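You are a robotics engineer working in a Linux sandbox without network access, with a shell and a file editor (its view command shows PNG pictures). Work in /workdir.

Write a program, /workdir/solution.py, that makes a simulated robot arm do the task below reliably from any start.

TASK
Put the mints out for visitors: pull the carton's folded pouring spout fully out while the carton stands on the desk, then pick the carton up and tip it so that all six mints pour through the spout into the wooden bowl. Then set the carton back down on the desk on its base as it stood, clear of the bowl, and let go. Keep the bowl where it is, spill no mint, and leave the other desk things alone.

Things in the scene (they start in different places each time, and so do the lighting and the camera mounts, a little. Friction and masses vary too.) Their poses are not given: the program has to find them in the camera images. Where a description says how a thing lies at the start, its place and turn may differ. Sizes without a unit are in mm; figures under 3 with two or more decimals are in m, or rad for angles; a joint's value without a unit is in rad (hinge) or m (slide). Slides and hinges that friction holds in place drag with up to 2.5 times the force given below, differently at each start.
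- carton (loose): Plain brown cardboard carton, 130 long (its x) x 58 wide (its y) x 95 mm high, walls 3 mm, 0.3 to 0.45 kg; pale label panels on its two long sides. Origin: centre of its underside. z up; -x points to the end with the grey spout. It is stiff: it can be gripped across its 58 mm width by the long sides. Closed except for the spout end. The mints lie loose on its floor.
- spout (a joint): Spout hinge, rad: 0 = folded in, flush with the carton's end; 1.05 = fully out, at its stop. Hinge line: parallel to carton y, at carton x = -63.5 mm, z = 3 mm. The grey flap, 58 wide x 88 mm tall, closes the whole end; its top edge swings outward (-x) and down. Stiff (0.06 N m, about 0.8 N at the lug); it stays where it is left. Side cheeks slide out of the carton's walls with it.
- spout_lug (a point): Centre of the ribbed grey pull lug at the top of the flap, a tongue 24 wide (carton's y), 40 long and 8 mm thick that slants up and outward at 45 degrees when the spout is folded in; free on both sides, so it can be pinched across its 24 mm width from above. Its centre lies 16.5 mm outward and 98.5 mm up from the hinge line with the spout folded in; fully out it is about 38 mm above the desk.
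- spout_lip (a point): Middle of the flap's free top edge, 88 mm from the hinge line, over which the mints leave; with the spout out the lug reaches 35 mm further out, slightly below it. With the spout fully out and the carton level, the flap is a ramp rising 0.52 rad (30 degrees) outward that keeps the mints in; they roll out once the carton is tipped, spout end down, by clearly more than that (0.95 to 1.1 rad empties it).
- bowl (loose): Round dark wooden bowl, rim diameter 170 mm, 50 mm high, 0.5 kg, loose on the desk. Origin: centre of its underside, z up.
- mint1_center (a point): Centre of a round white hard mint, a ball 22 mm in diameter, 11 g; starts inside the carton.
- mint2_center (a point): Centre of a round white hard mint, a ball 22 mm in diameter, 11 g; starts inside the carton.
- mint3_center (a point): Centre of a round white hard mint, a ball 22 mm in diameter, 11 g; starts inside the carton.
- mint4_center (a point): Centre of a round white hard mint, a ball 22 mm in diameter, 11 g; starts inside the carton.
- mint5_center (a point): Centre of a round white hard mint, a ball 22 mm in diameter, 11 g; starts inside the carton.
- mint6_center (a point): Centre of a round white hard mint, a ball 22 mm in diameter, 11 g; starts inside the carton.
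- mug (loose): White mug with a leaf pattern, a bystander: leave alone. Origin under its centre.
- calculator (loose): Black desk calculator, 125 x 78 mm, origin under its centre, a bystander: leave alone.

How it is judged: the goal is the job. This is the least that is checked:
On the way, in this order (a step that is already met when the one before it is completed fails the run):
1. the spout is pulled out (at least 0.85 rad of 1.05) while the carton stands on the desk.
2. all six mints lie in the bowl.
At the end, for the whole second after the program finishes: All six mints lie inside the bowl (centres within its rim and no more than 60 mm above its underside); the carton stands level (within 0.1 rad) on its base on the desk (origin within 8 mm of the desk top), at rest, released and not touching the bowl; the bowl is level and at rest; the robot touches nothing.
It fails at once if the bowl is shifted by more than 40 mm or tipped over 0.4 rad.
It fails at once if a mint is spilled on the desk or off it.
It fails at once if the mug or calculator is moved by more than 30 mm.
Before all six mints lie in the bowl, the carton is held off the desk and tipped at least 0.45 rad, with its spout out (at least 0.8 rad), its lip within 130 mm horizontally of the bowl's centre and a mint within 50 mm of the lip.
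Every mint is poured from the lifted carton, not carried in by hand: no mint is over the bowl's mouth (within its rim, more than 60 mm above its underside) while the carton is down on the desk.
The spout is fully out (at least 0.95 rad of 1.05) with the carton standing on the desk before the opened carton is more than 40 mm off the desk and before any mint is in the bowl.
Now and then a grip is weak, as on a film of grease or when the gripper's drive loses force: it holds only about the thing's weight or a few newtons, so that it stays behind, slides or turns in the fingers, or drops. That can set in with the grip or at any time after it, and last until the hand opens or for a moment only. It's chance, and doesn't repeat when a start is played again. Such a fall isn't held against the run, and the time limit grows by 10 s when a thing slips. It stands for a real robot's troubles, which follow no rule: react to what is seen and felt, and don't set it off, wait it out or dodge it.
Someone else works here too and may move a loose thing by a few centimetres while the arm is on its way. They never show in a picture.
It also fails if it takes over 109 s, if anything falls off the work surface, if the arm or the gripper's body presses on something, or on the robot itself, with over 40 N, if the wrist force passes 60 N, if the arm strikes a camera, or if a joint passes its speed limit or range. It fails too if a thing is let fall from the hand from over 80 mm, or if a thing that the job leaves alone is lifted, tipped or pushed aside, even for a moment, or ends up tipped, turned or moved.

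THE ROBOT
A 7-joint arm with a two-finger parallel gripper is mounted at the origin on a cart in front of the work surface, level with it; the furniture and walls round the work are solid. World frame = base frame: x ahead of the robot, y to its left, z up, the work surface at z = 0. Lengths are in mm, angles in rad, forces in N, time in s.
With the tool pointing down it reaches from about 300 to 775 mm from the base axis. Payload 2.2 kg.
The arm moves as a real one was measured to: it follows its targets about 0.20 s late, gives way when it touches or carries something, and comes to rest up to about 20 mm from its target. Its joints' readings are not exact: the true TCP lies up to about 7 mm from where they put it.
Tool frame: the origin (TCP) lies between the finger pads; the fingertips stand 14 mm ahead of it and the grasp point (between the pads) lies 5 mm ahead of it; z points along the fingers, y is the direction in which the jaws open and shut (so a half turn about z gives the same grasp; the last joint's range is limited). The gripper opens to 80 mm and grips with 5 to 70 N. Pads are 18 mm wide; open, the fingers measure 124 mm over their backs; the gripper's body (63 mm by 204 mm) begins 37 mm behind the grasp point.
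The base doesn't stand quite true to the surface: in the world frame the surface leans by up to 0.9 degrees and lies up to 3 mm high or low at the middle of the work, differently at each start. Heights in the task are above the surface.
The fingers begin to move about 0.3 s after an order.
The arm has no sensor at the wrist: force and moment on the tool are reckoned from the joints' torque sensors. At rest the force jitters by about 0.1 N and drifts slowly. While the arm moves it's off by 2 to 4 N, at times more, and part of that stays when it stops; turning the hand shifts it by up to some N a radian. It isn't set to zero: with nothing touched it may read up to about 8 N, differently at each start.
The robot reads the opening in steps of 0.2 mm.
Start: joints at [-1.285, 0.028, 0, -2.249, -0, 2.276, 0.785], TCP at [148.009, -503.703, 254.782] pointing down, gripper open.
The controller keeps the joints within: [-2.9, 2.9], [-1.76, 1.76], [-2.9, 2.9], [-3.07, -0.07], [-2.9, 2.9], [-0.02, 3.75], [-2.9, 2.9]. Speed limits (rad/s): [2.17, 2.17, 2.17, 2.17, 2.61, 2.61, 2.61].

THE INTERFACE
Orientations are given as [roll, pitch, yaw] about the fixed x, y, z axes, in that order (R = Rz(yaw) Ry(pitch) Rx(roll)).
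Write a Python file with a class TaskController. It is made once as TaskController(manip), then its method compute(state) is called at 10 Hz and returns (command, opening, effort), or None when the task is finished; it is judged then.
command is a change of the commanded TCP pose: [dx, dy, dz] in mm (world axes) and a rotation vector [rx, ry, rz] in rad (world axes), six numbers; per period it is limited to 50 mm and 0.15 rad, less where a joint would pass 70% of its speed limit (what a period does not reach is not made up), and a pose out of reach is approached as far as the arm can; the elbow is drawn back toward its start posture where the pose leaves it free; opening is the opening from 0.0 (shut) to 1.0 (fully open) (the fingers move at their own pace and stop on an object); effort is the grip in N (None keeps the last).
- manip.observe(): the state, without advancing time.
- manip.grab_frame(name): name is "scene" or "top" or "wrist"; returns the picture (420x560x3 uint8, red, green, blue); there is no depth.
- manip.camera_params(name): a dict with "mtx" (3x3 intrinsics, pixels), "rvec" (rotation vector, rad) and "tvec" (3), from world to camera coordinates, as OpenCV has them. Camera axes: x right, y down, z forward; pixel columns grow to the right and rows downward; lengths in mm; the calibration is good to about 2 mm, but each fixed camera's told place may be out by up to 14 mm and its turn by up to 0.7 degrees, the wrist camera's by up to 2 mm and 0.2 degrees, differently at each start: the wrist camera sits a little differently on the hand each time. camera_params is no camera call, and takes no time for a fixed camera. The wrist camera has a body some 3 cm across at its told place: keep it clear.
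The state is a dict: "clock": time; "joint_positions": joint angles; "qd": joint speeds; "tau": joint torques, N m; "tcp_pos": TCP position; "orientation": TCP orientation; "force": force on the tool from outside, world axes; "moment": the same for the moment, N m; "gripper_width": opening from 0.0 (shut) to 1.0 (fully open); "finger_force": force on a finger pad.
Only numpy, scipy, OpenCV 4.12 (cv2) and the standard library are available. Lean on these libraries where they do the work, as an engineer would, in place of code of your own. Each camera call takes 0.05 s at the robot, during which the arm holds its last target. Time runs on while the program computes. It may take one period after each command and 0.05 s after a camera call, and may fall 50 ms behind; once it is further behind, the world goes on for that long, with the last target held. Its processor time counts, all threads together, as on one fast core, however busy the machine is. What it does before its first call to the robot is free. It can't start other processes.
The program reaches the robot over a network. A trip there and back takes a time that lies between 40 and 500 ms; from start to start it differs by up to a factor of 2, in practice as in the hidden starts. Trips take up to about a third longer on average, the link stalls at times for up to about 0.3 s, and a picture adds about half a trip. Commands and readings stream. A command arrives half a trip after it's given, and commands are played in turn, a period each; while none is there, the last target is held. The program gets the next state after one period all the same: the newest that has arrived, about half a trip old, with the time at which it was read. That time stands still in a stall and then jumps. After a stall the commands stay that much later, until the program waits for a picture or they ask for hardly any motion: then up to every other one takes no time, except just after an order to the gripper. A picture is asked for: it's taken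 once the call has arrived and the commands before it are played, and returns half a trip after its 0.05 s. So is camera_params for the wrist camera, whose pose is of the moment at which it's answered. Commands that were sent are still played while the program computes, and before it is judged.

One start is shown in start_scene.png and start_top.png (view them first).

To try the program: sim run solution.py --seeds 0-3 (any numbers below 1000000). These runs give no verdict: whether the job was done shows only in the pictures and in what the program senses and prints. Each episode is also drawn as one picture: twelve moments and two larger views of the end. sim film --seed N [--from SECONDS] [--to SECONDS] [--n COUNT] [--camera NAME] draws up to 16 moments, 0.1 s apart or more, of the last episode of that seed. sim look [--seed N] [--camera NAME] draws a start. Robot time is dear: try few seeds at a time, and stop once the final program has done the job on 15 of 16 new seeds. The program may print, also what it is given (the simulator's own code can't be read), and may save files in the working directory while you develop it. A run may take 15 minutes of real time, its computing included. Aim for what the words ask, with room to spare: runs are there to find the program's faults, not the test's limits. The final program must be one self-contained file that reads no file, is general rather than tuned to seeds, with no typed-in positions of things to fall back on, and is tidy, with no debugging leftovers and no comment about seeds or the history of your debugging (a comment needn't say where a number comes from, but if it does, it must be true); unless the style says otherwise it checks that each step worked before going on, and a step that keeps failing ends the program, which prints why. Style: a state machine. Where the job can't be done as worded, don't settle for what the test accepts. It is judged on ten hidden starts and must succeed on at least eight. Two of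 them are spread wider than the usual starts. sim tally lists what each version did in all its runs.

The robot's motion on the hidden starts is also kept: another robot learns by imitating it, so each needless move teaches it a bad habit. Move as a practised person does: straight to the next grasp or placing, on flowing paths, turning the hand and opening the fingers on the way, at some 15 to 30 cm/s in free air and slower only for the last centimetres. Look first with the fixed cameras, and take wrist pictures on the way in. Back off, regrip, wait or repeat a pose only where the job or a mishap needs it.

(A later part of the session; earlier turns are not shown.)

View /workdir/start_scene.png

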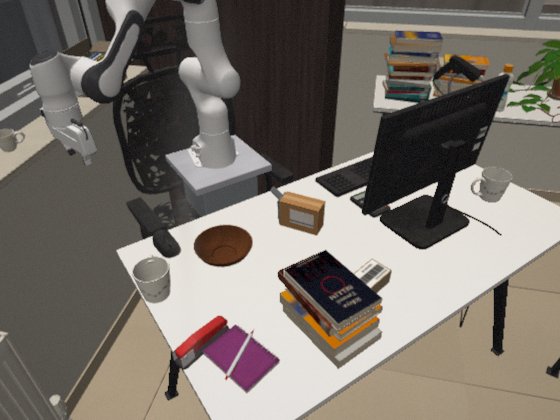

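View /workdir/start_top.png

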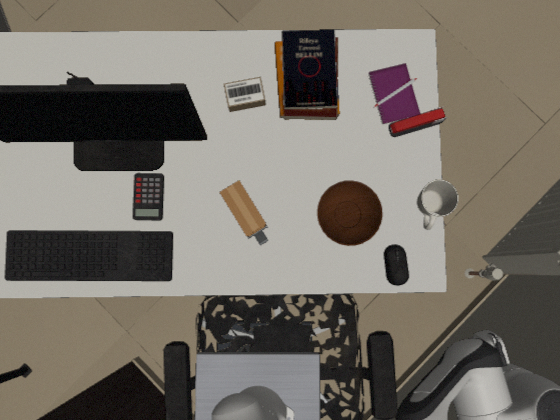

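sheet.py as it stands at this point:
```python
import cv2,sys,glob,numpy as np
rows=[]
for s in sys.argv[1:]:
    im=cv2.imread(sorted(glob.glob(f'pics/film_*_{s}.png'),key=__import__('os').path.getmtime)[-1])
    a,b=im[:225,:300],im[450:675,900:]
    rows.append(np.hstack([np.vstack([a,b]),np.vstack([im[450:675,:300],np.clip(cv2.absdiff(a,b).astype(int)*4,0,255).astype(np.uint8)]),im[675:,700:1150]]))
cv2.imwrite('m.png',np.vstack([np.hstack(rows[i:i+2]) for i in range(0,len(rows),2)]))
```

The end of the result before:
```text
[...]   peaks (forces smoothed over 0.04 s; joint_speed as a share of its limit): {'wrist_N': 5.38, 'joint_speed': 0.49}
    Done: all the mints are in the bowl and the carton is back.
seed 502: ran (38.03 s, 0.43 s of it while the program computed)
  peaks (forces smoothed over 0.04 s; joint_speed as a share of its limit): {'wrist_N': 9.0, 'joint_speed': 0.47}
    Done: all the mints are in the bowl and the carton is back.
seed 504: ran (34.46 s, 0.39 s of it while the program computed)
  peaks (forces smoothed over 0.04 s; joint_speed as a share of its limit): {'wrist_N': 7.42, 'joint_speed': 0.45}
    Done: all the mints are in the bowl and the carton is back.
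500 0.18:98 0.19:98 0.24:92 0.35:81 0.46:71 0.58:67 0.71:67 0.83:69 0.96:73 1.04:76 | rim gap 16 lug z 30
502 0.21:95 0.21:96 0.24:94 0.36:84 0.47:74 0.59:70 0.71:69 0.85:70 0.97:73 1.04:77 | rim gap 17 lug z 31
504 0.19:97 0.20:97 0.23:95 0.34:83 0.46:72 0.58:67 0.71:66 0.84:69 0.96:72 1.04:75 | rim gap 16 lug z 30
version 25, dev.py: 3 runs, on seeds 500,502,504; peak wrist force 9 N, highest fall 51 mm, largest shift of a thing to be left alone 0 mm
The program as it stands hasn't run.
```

```bash
cd /workdir && awk 'length>100' solution.py; python3 -m pyflakes solution.py; md5sum solution.py; sim tally | tail -1; for r in 800-803 804-807; do sim run solution.py --seeds $r | grep -v -e drawn -e printed; done; python3 sheet.py 800 801 802 803 804 805 806 807; sim tally | tail -1
```

View /workdir/m.png

```text
fe13b8274dd7753cfd5f2ab8dc2486ef  solution.py
The program as it stands hasn't run.
seed 800: ran (44.35 s, 0.57 s of it while the program computed)
  peaks (forces smoothed over 0.04 s; joint_speed as a share of its limit): {'wrist_N': 12.69, 'joint_speed': 0.44}
    5.3 s: there is no room to pull the spout.
    Done: all the mints are in the bowl and the carton is back.
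seed 801: ran (33.15 s, 0.5 s of it while the program computed)
  peaks (forces smoothed over 0.04 s; joint_speed as a share of its limit): {'wrist_N': 9.72, 'joint_speed': 0.43}
    Done: all the mints are in the bowl and the carton is back.
seed 802: ran (34.05 s, 0.47 s of it while the program computed)
  peaks (forces smoothed over 0.04 s; joint_speed as a share of its limit): {'wrist_N': 11.34, 'joint_speed': 0.47}
    Done: all the mints are in the bowl and the carton is back.
seed 803: ran (36.52 s, 0.46 s of it while the program computed)
  peaks (forces smoothed over 0.04 s; joint_speed as a share of its limit): {'wrist_N': 7.91, 'joint_speed': 0.41}
    10.4 s: there is no room to grip the carton.
    Done: all the mints are in the bowl and the carton is back.
4 run
seed 804: ran (36.23 s, 0.52 s of it while the program computed)
  peaks (forces smoothed over 0.04 s; joint_speed as a share of its limit): {'wrist_N': 9.8, 'joint_speed': 0.46}
    Done: all the mints are in the bowl and the carton is back.
seed 805: ran (32.74 s, 0.37 s of it while the program computed)
  peaks (forces smoothed over 0.04 s; joint_speed as a share of its limit): {'wrist_N': 10.15, 'joint_speed': 0.46}
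    Done: all the mints are in the bowl and the carton is back.
seed 806: ran (35.34 s, 0.56 s of it while the program computed)
  peaks (forces smoothed over 0.04 s; joint_speed as a share of its limit): {'wrist_N': 9.98, 'joint_speed': 0.47}
    Done: all the mints are in the bowl and the carton is back.
seed 807: ran (35.93 s, 0.53 s of it while the program computed)
  peaks (forces smoothed over 0.04 s; joint_speed as a share of its limit): {'wrist_N': 9.0, 'joint_speed': 0.44}
    Done: all the mints are in the bowl and the carton is back.
4 run
version 26, solution.py as it stands: 8 runs, on seeds 800-807; peak wrist force 13 N, highest fall 67 mm, largest shift of a thing to be left alone 0 mm
```

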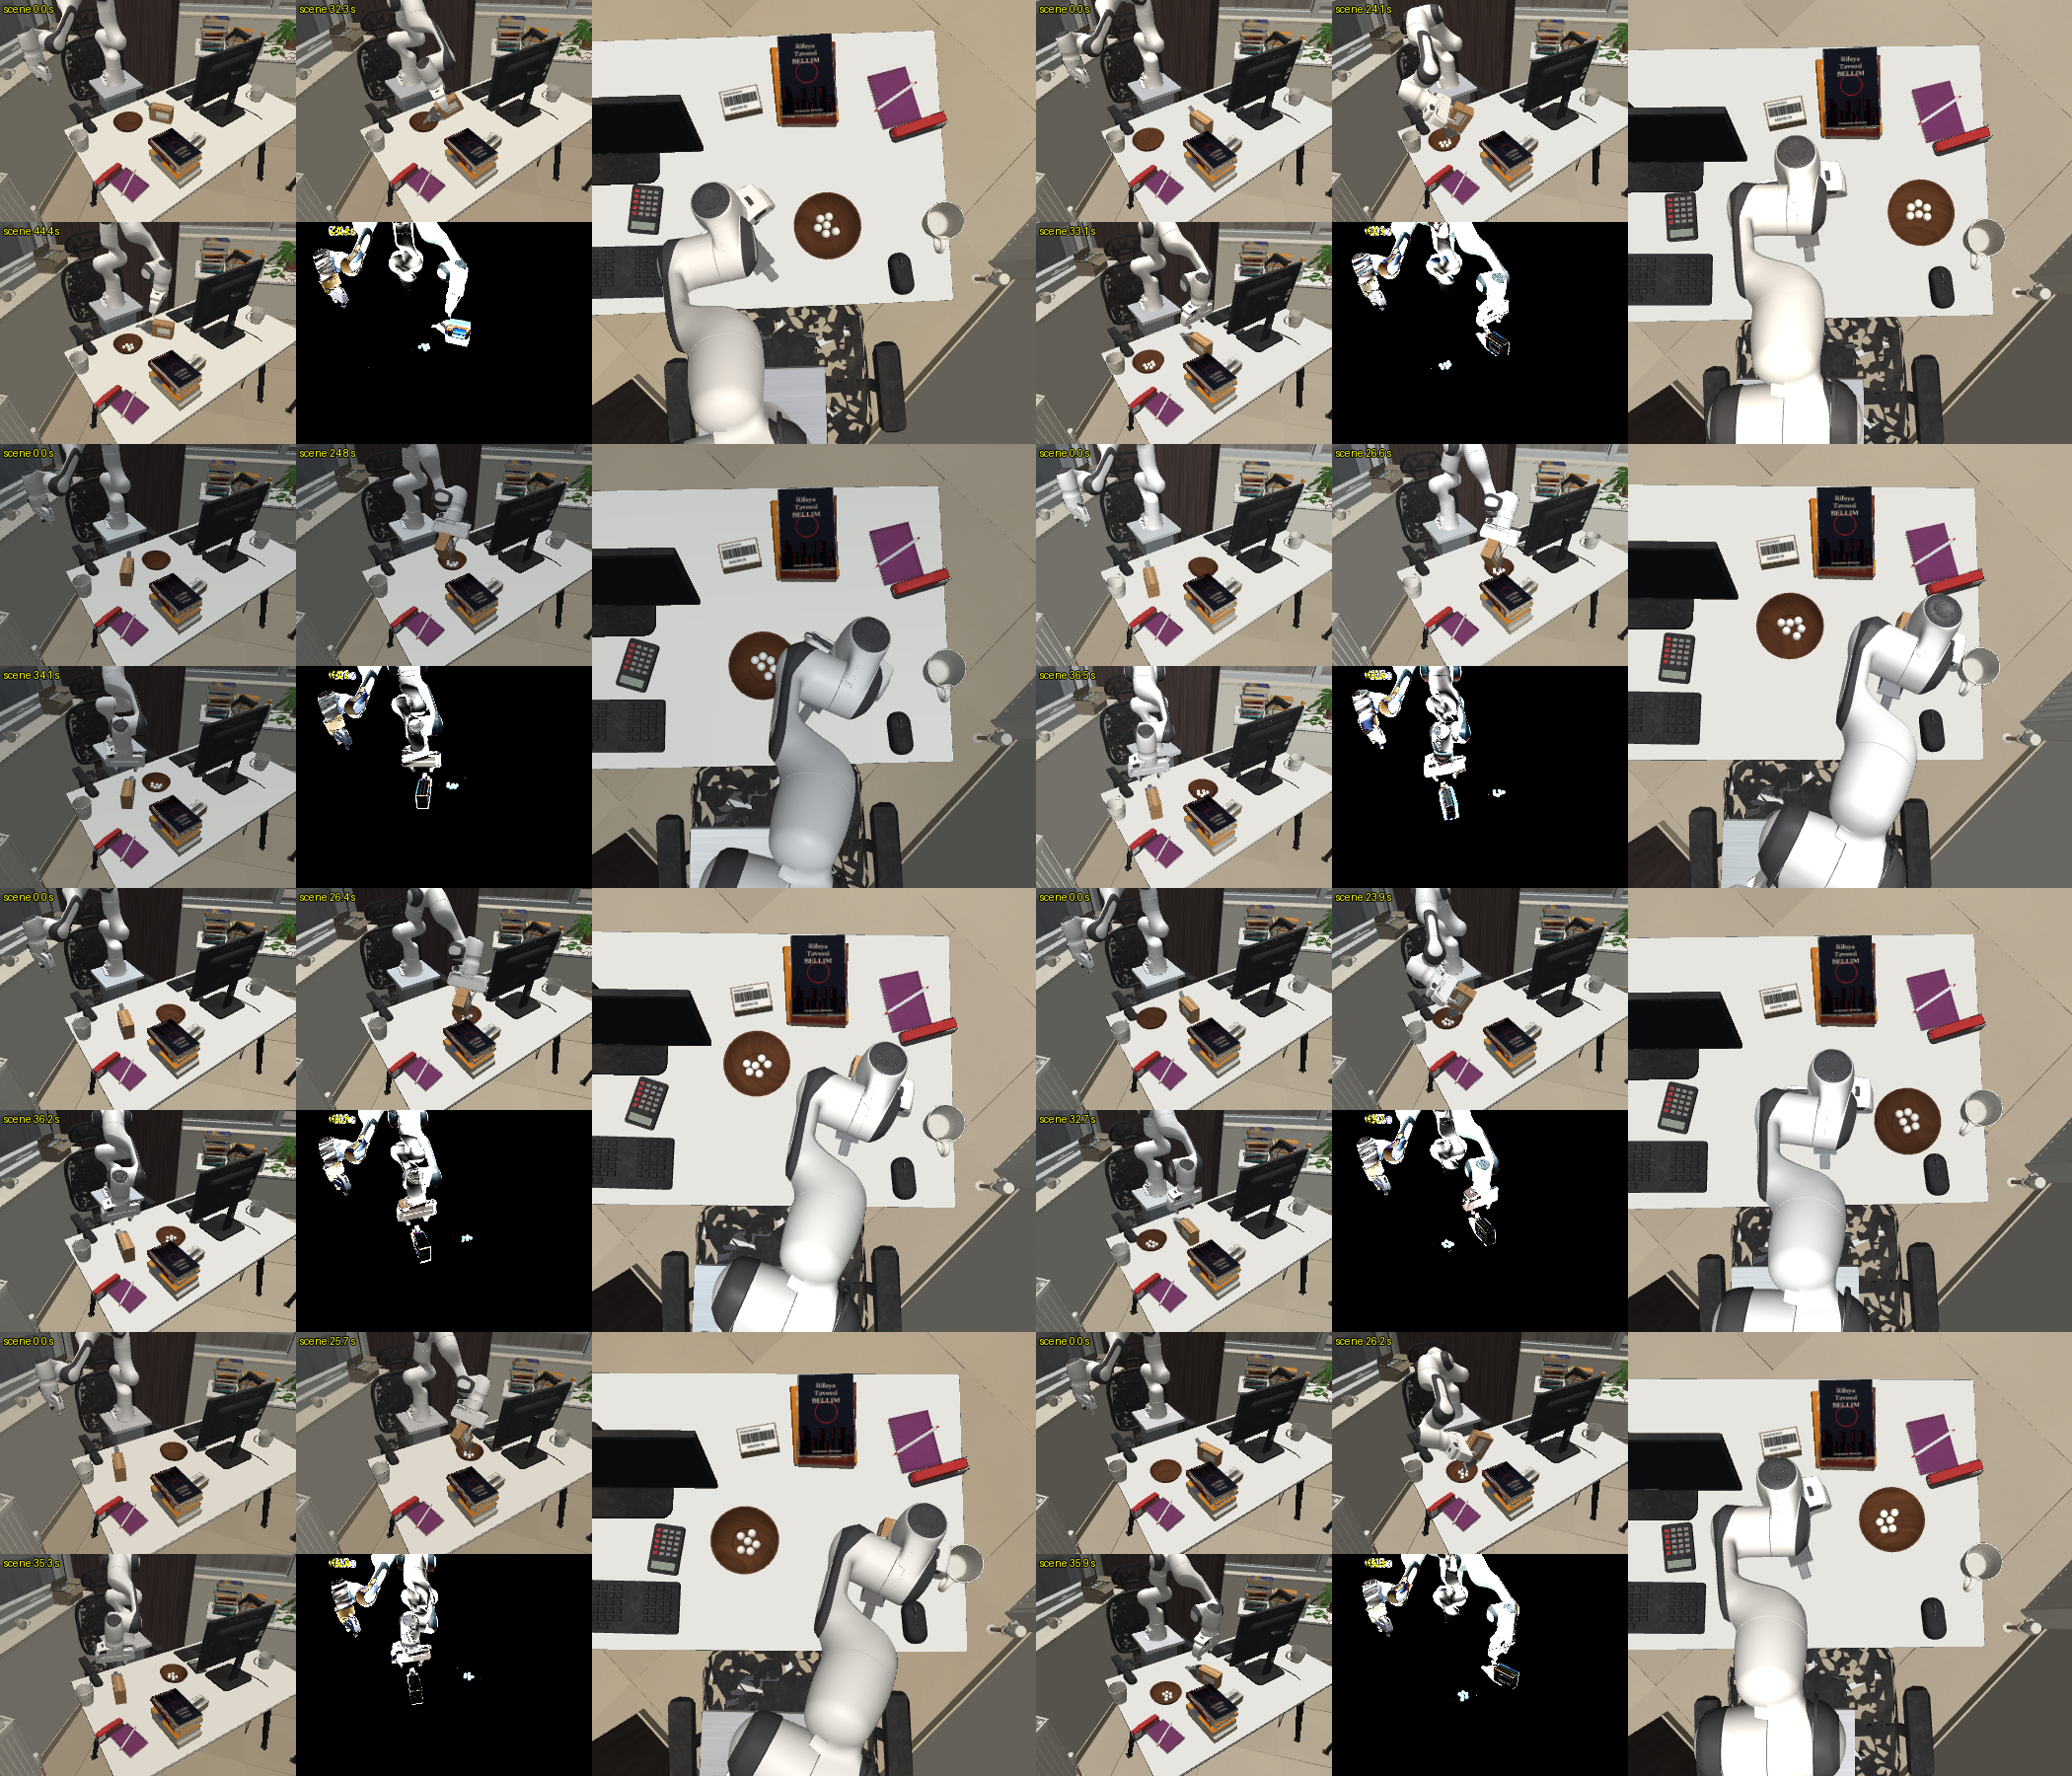

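```bash
cd /workdir && for r in 808-811 812-815; do sim run solution.py --seeds $r | grep -v -e drawn -e printed; done; python3 sheet.py 808 809 810 811 812 813 814 815; sim tally | tail -1; md5sum solution.py
```

View /workdir/m.png

```text
seed 808: ran (35.18 s, 0.39 s of it while the program computed)
  peaks (forces smoothed over 0.04 s; joint_speed as a share of its limit): {'wrist_N': 9.76, 'joint_speed': 0.47}
    Done: all the mints are in the bowl and the carton is back.
seed 809: ran (35.41 s, 0.39 s of it while the program computed)
  peaks (forces smoothed over 0.04 s; joint_speed as a share of its limit): {'wrist_N': 10.31, 'joint_speed': 0.43}
    Done: all the mints are in the bowl and the carton is back.
seed 810: ran (34.39 s, 0.39 s of it while the program computed)
  peaks (forces smoothed over 0.04 s; joint_speed as a share of its limit): {'wrist_N': 11.53, 'joint_speed': 0.4}
    Done: all the mints are in the bowl and the carton is back.
seed 811: ran (33.82 s, 0.43 s of it while the program computed)
  peaks (forces smoothed over 0.04 s; joint_speed as a share of its limit): {'wrist_N': 11.83, 'joint_speed': 0.43}
    Done: all the mints are in the bowl and the carton is back.
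4 run
seed 812: ran (34.93 s, 0.46 s of it while the program computed)
  peaks (forces smoothed over 0.04 s; joint_speed as a share of its limit): {'wrist_N': 9.29, 'joint_speed': 0.46}
    Done: all the mints are in the bowl and the carton is back.
seed 813: ran (46.42 s, 0.73 s of it while the program computed)
  peaks (forces smoothed over 0.04 s; joint_speed as a share of its limit): {'wrist_N': 11.88, 'joint_speed': 0.44}
    22.4 s: the grip gave way.
    Done: all the mints are in the bowl and the carton is back.
seed 814: ran (35.61 s, 0.39 s of it while the program computed)
  peaks (forces smoothed over 0.04 s; joint_speed as a share of its limit): {'wrist_N': 10.91, 'joint_speed': 0.44}
    Done: the carton is emptied and back; the partly hidden bowl shows 5.
seed 815: ran (46.92 s, 0.72 s of it while the program computed)
  peaks (forces smoothed over 0.04 s; joint_speed as a share of its limit): {'wrist_N': 11.1, 'joint_speed': 0.45}
    4.6 s: there is no room to pull the spout.
    Done: all the mints are in the bowl and the carton is back.
4 run
version 26, solution.py as it stands: 16 runs, on seeds 800-815; peak wrist force 13 N, highest fall 76 mm, largest shift of a thing to be left alone 0 mm
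fe13b8274dd7753cfd5f2ab8dc2486ef  solution.py
```

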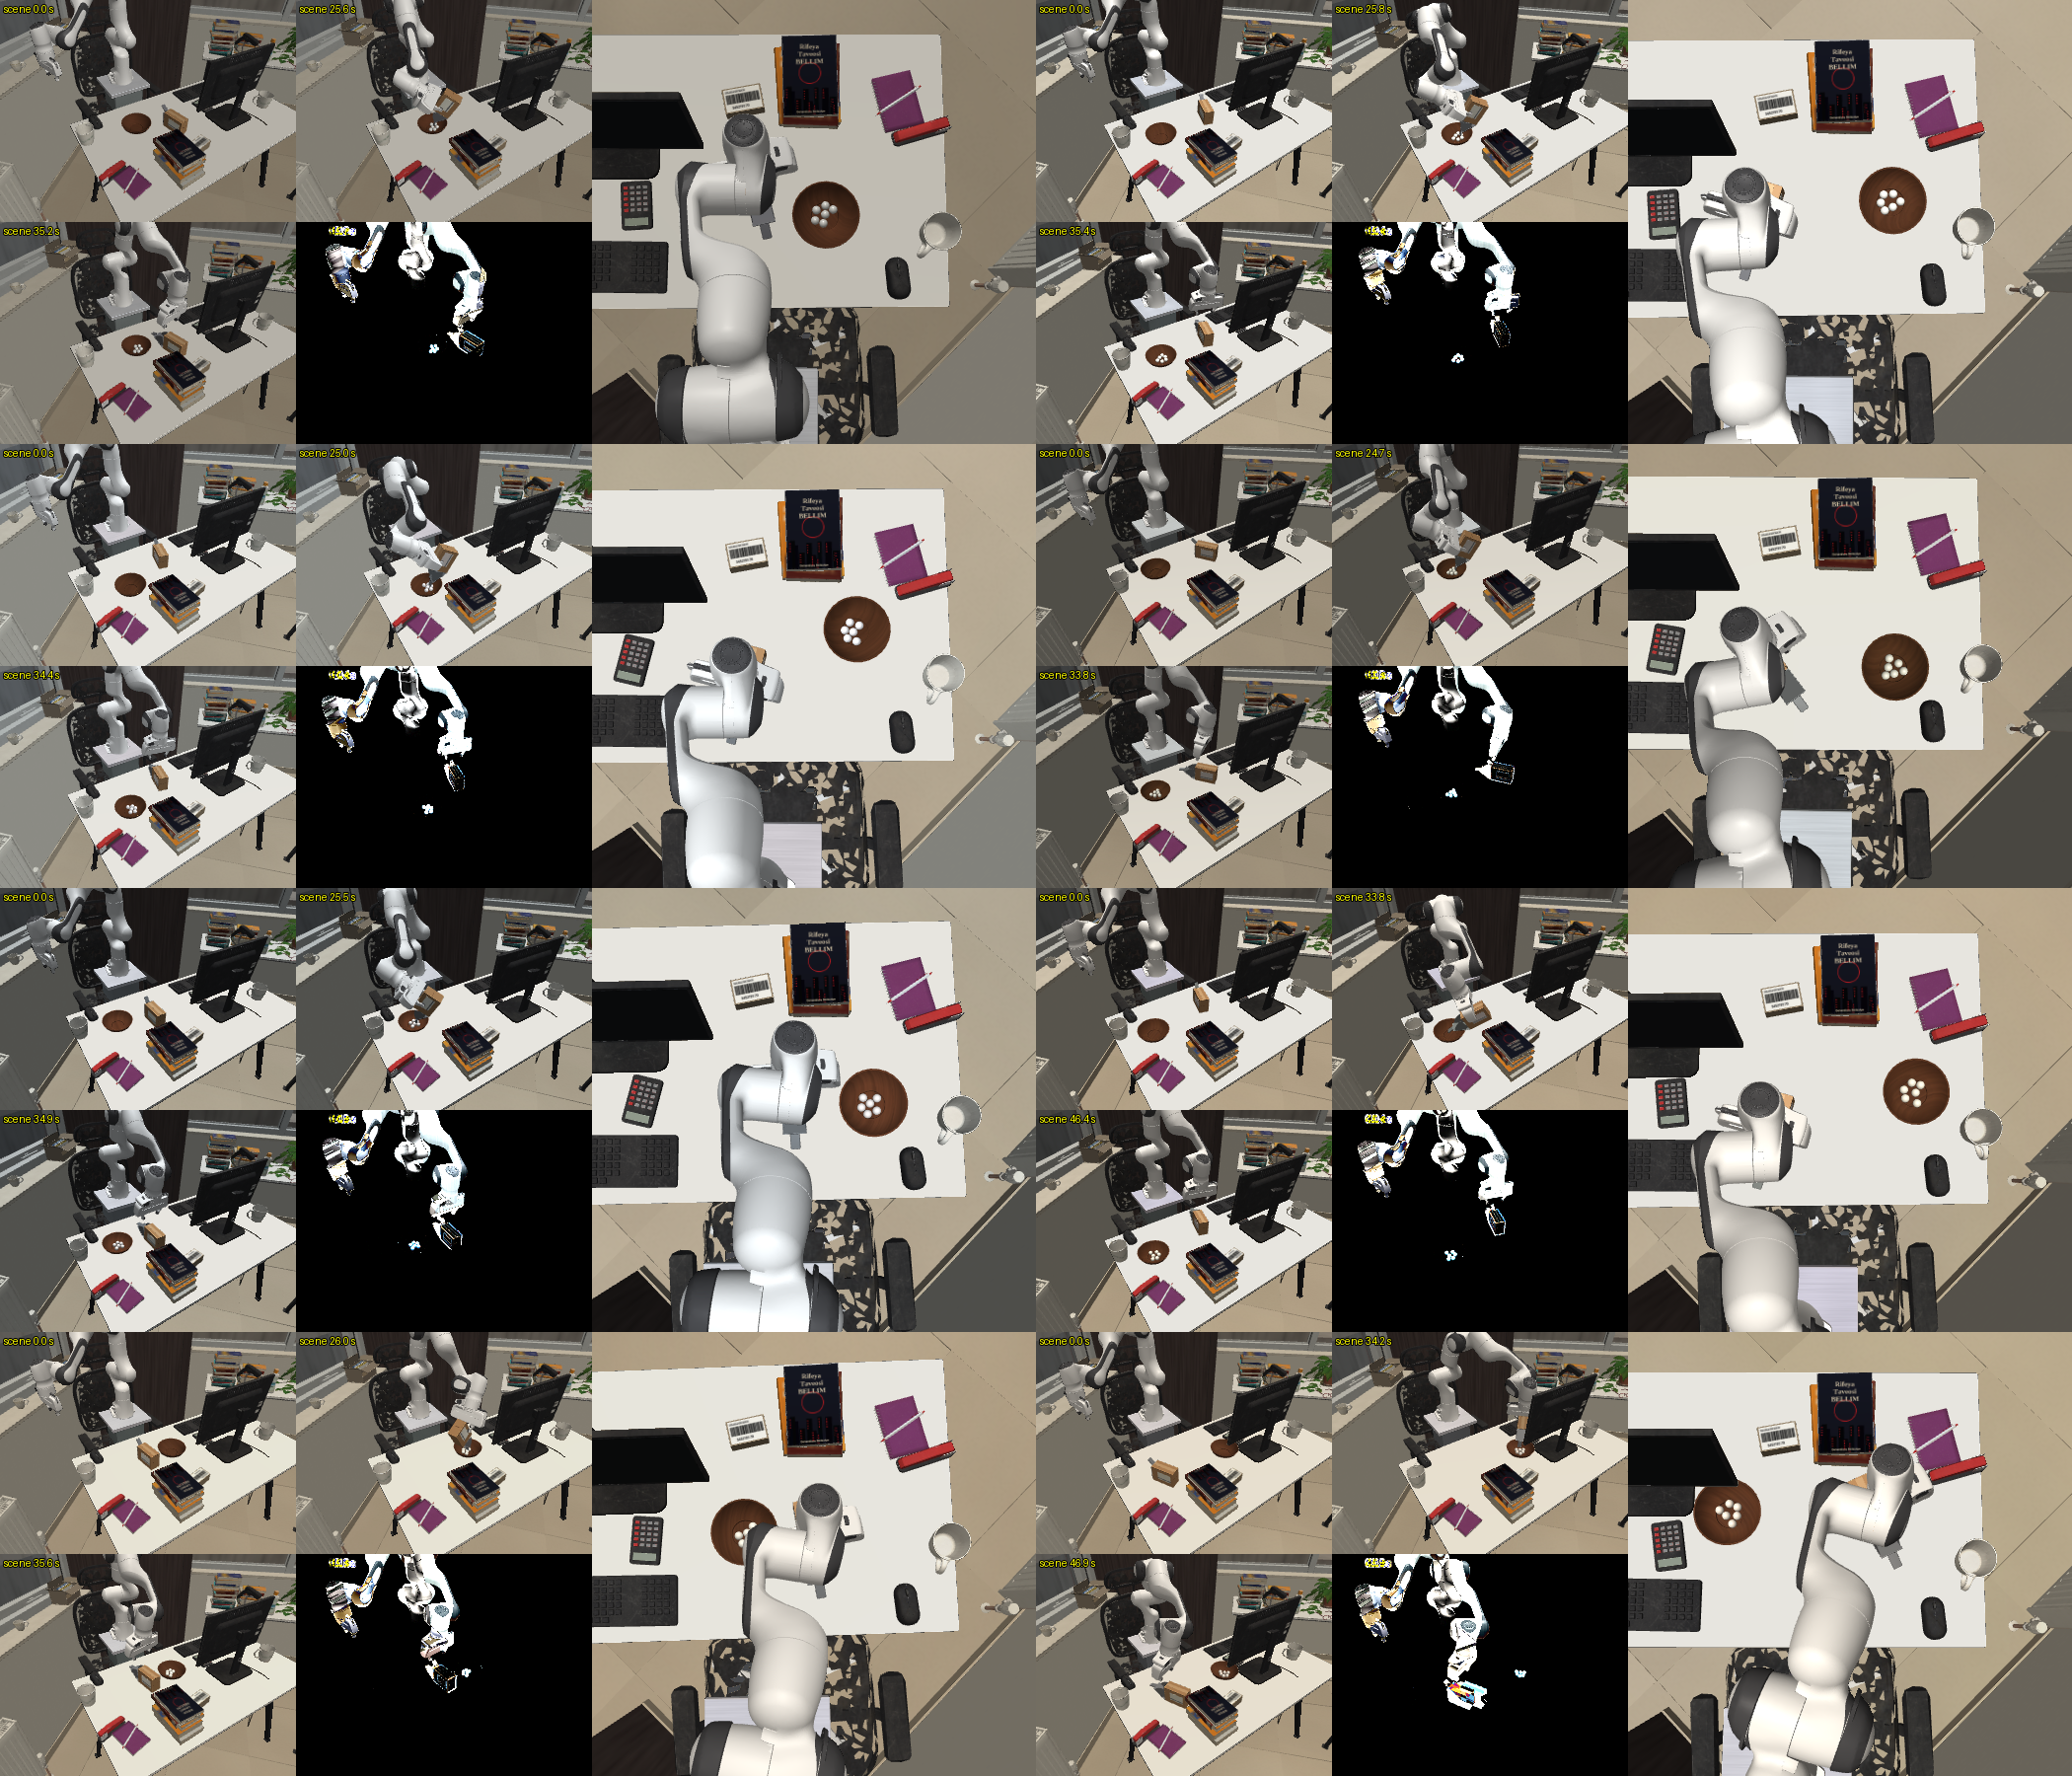

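```bash
cd /workdir && p=$(sim film --seed 814 --from 35 --to 35.5 --n 2 --camera scene | cut -d' ' -f2); q=$(sim film --seed 814 --from 28 --to 33 --n 4 --camera top | cut -d' ' -f2); r=$(sim film --seed 813 --from 16 --to 22.5 --n 9 --camera scene | cut -d' ' -f2); python3 -c "
import cv2,numpy as np
a=cv2.imread('$p'); b=cv2.imread('$q'); c=cv2.imread('$r')
z=lambda x,n:cv2.resize(x,(n,n),interpolation=2)
T=[z(b[y+160:y+250,x+210:x+300],225) for y in(0,450) for x in(0,600)]
cv2.imwrite('m0.png',np.hstack([z(a[190:280,300:390],900),np.vstack(T),cv2.resize(c,(1200,900))]))"
```

View /workdir/m0.png

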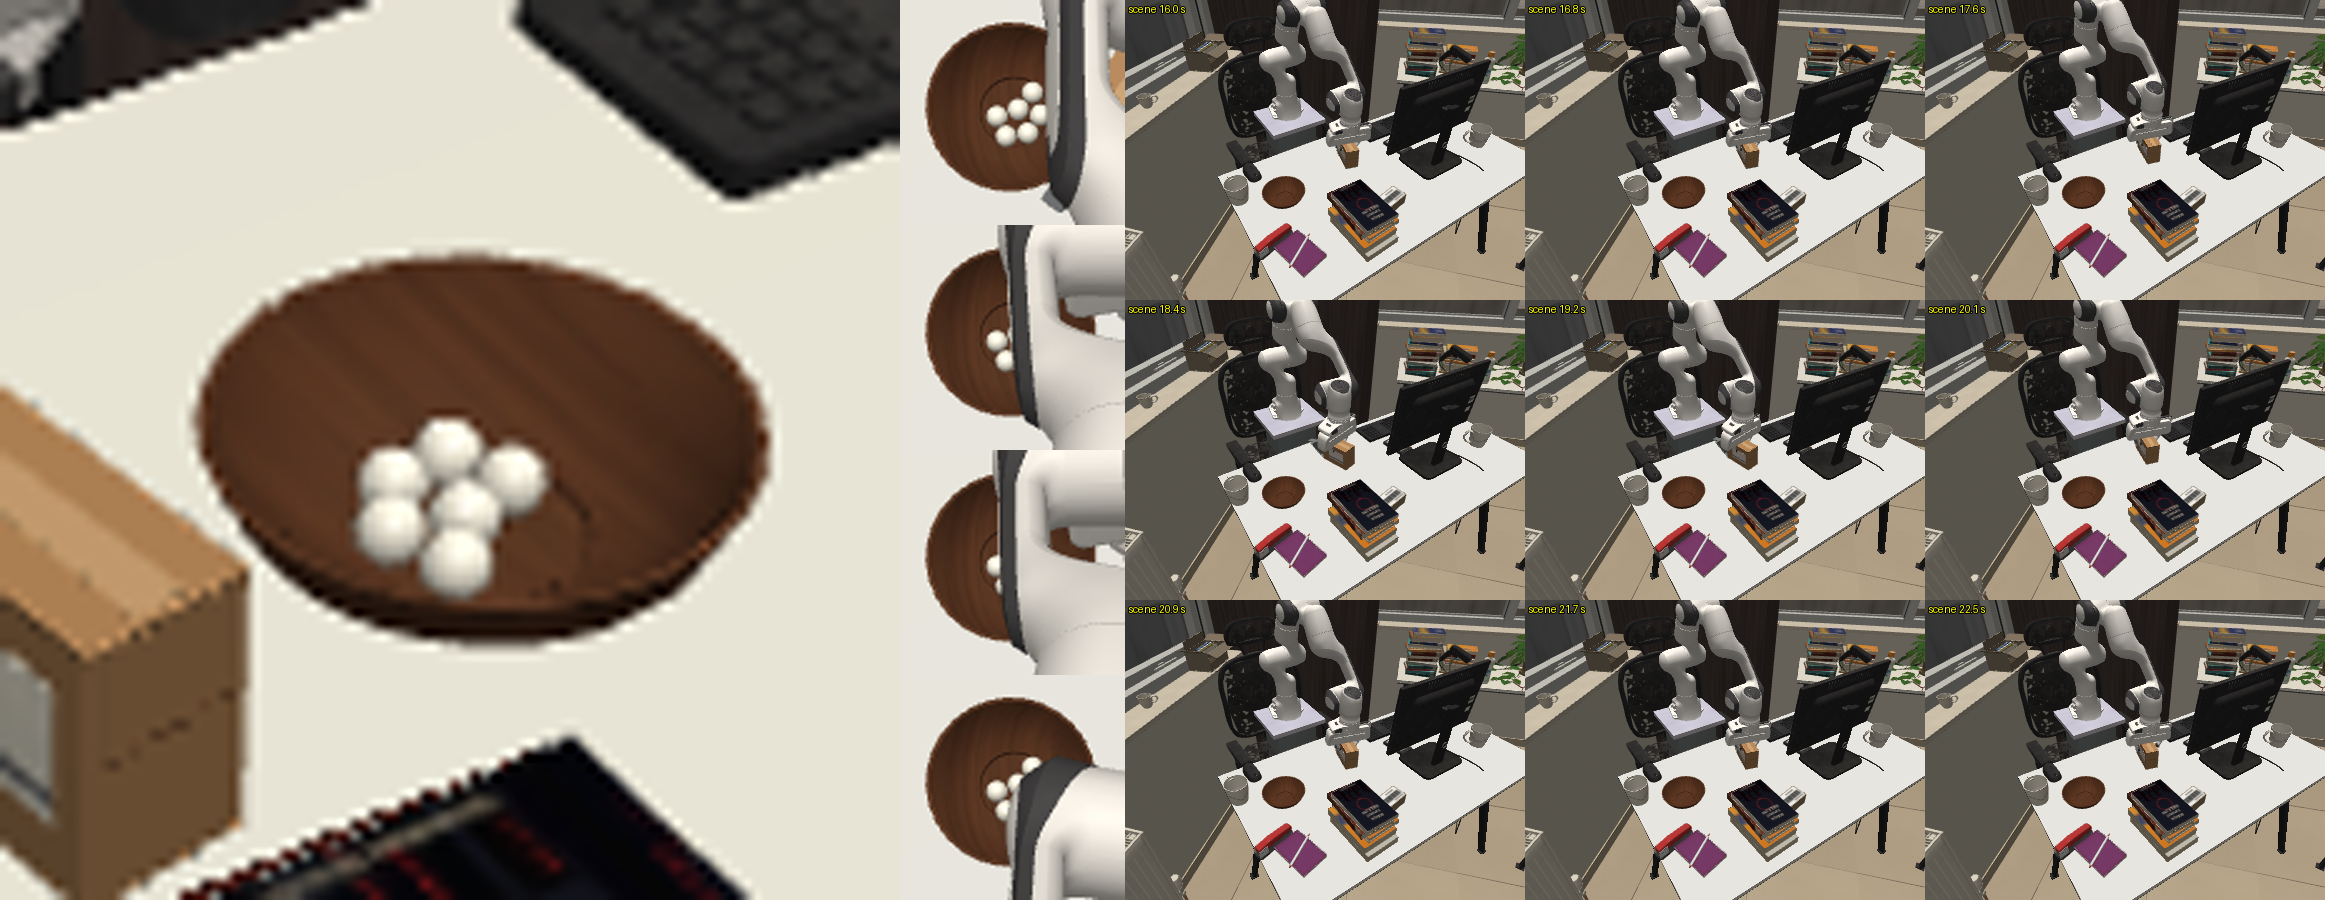

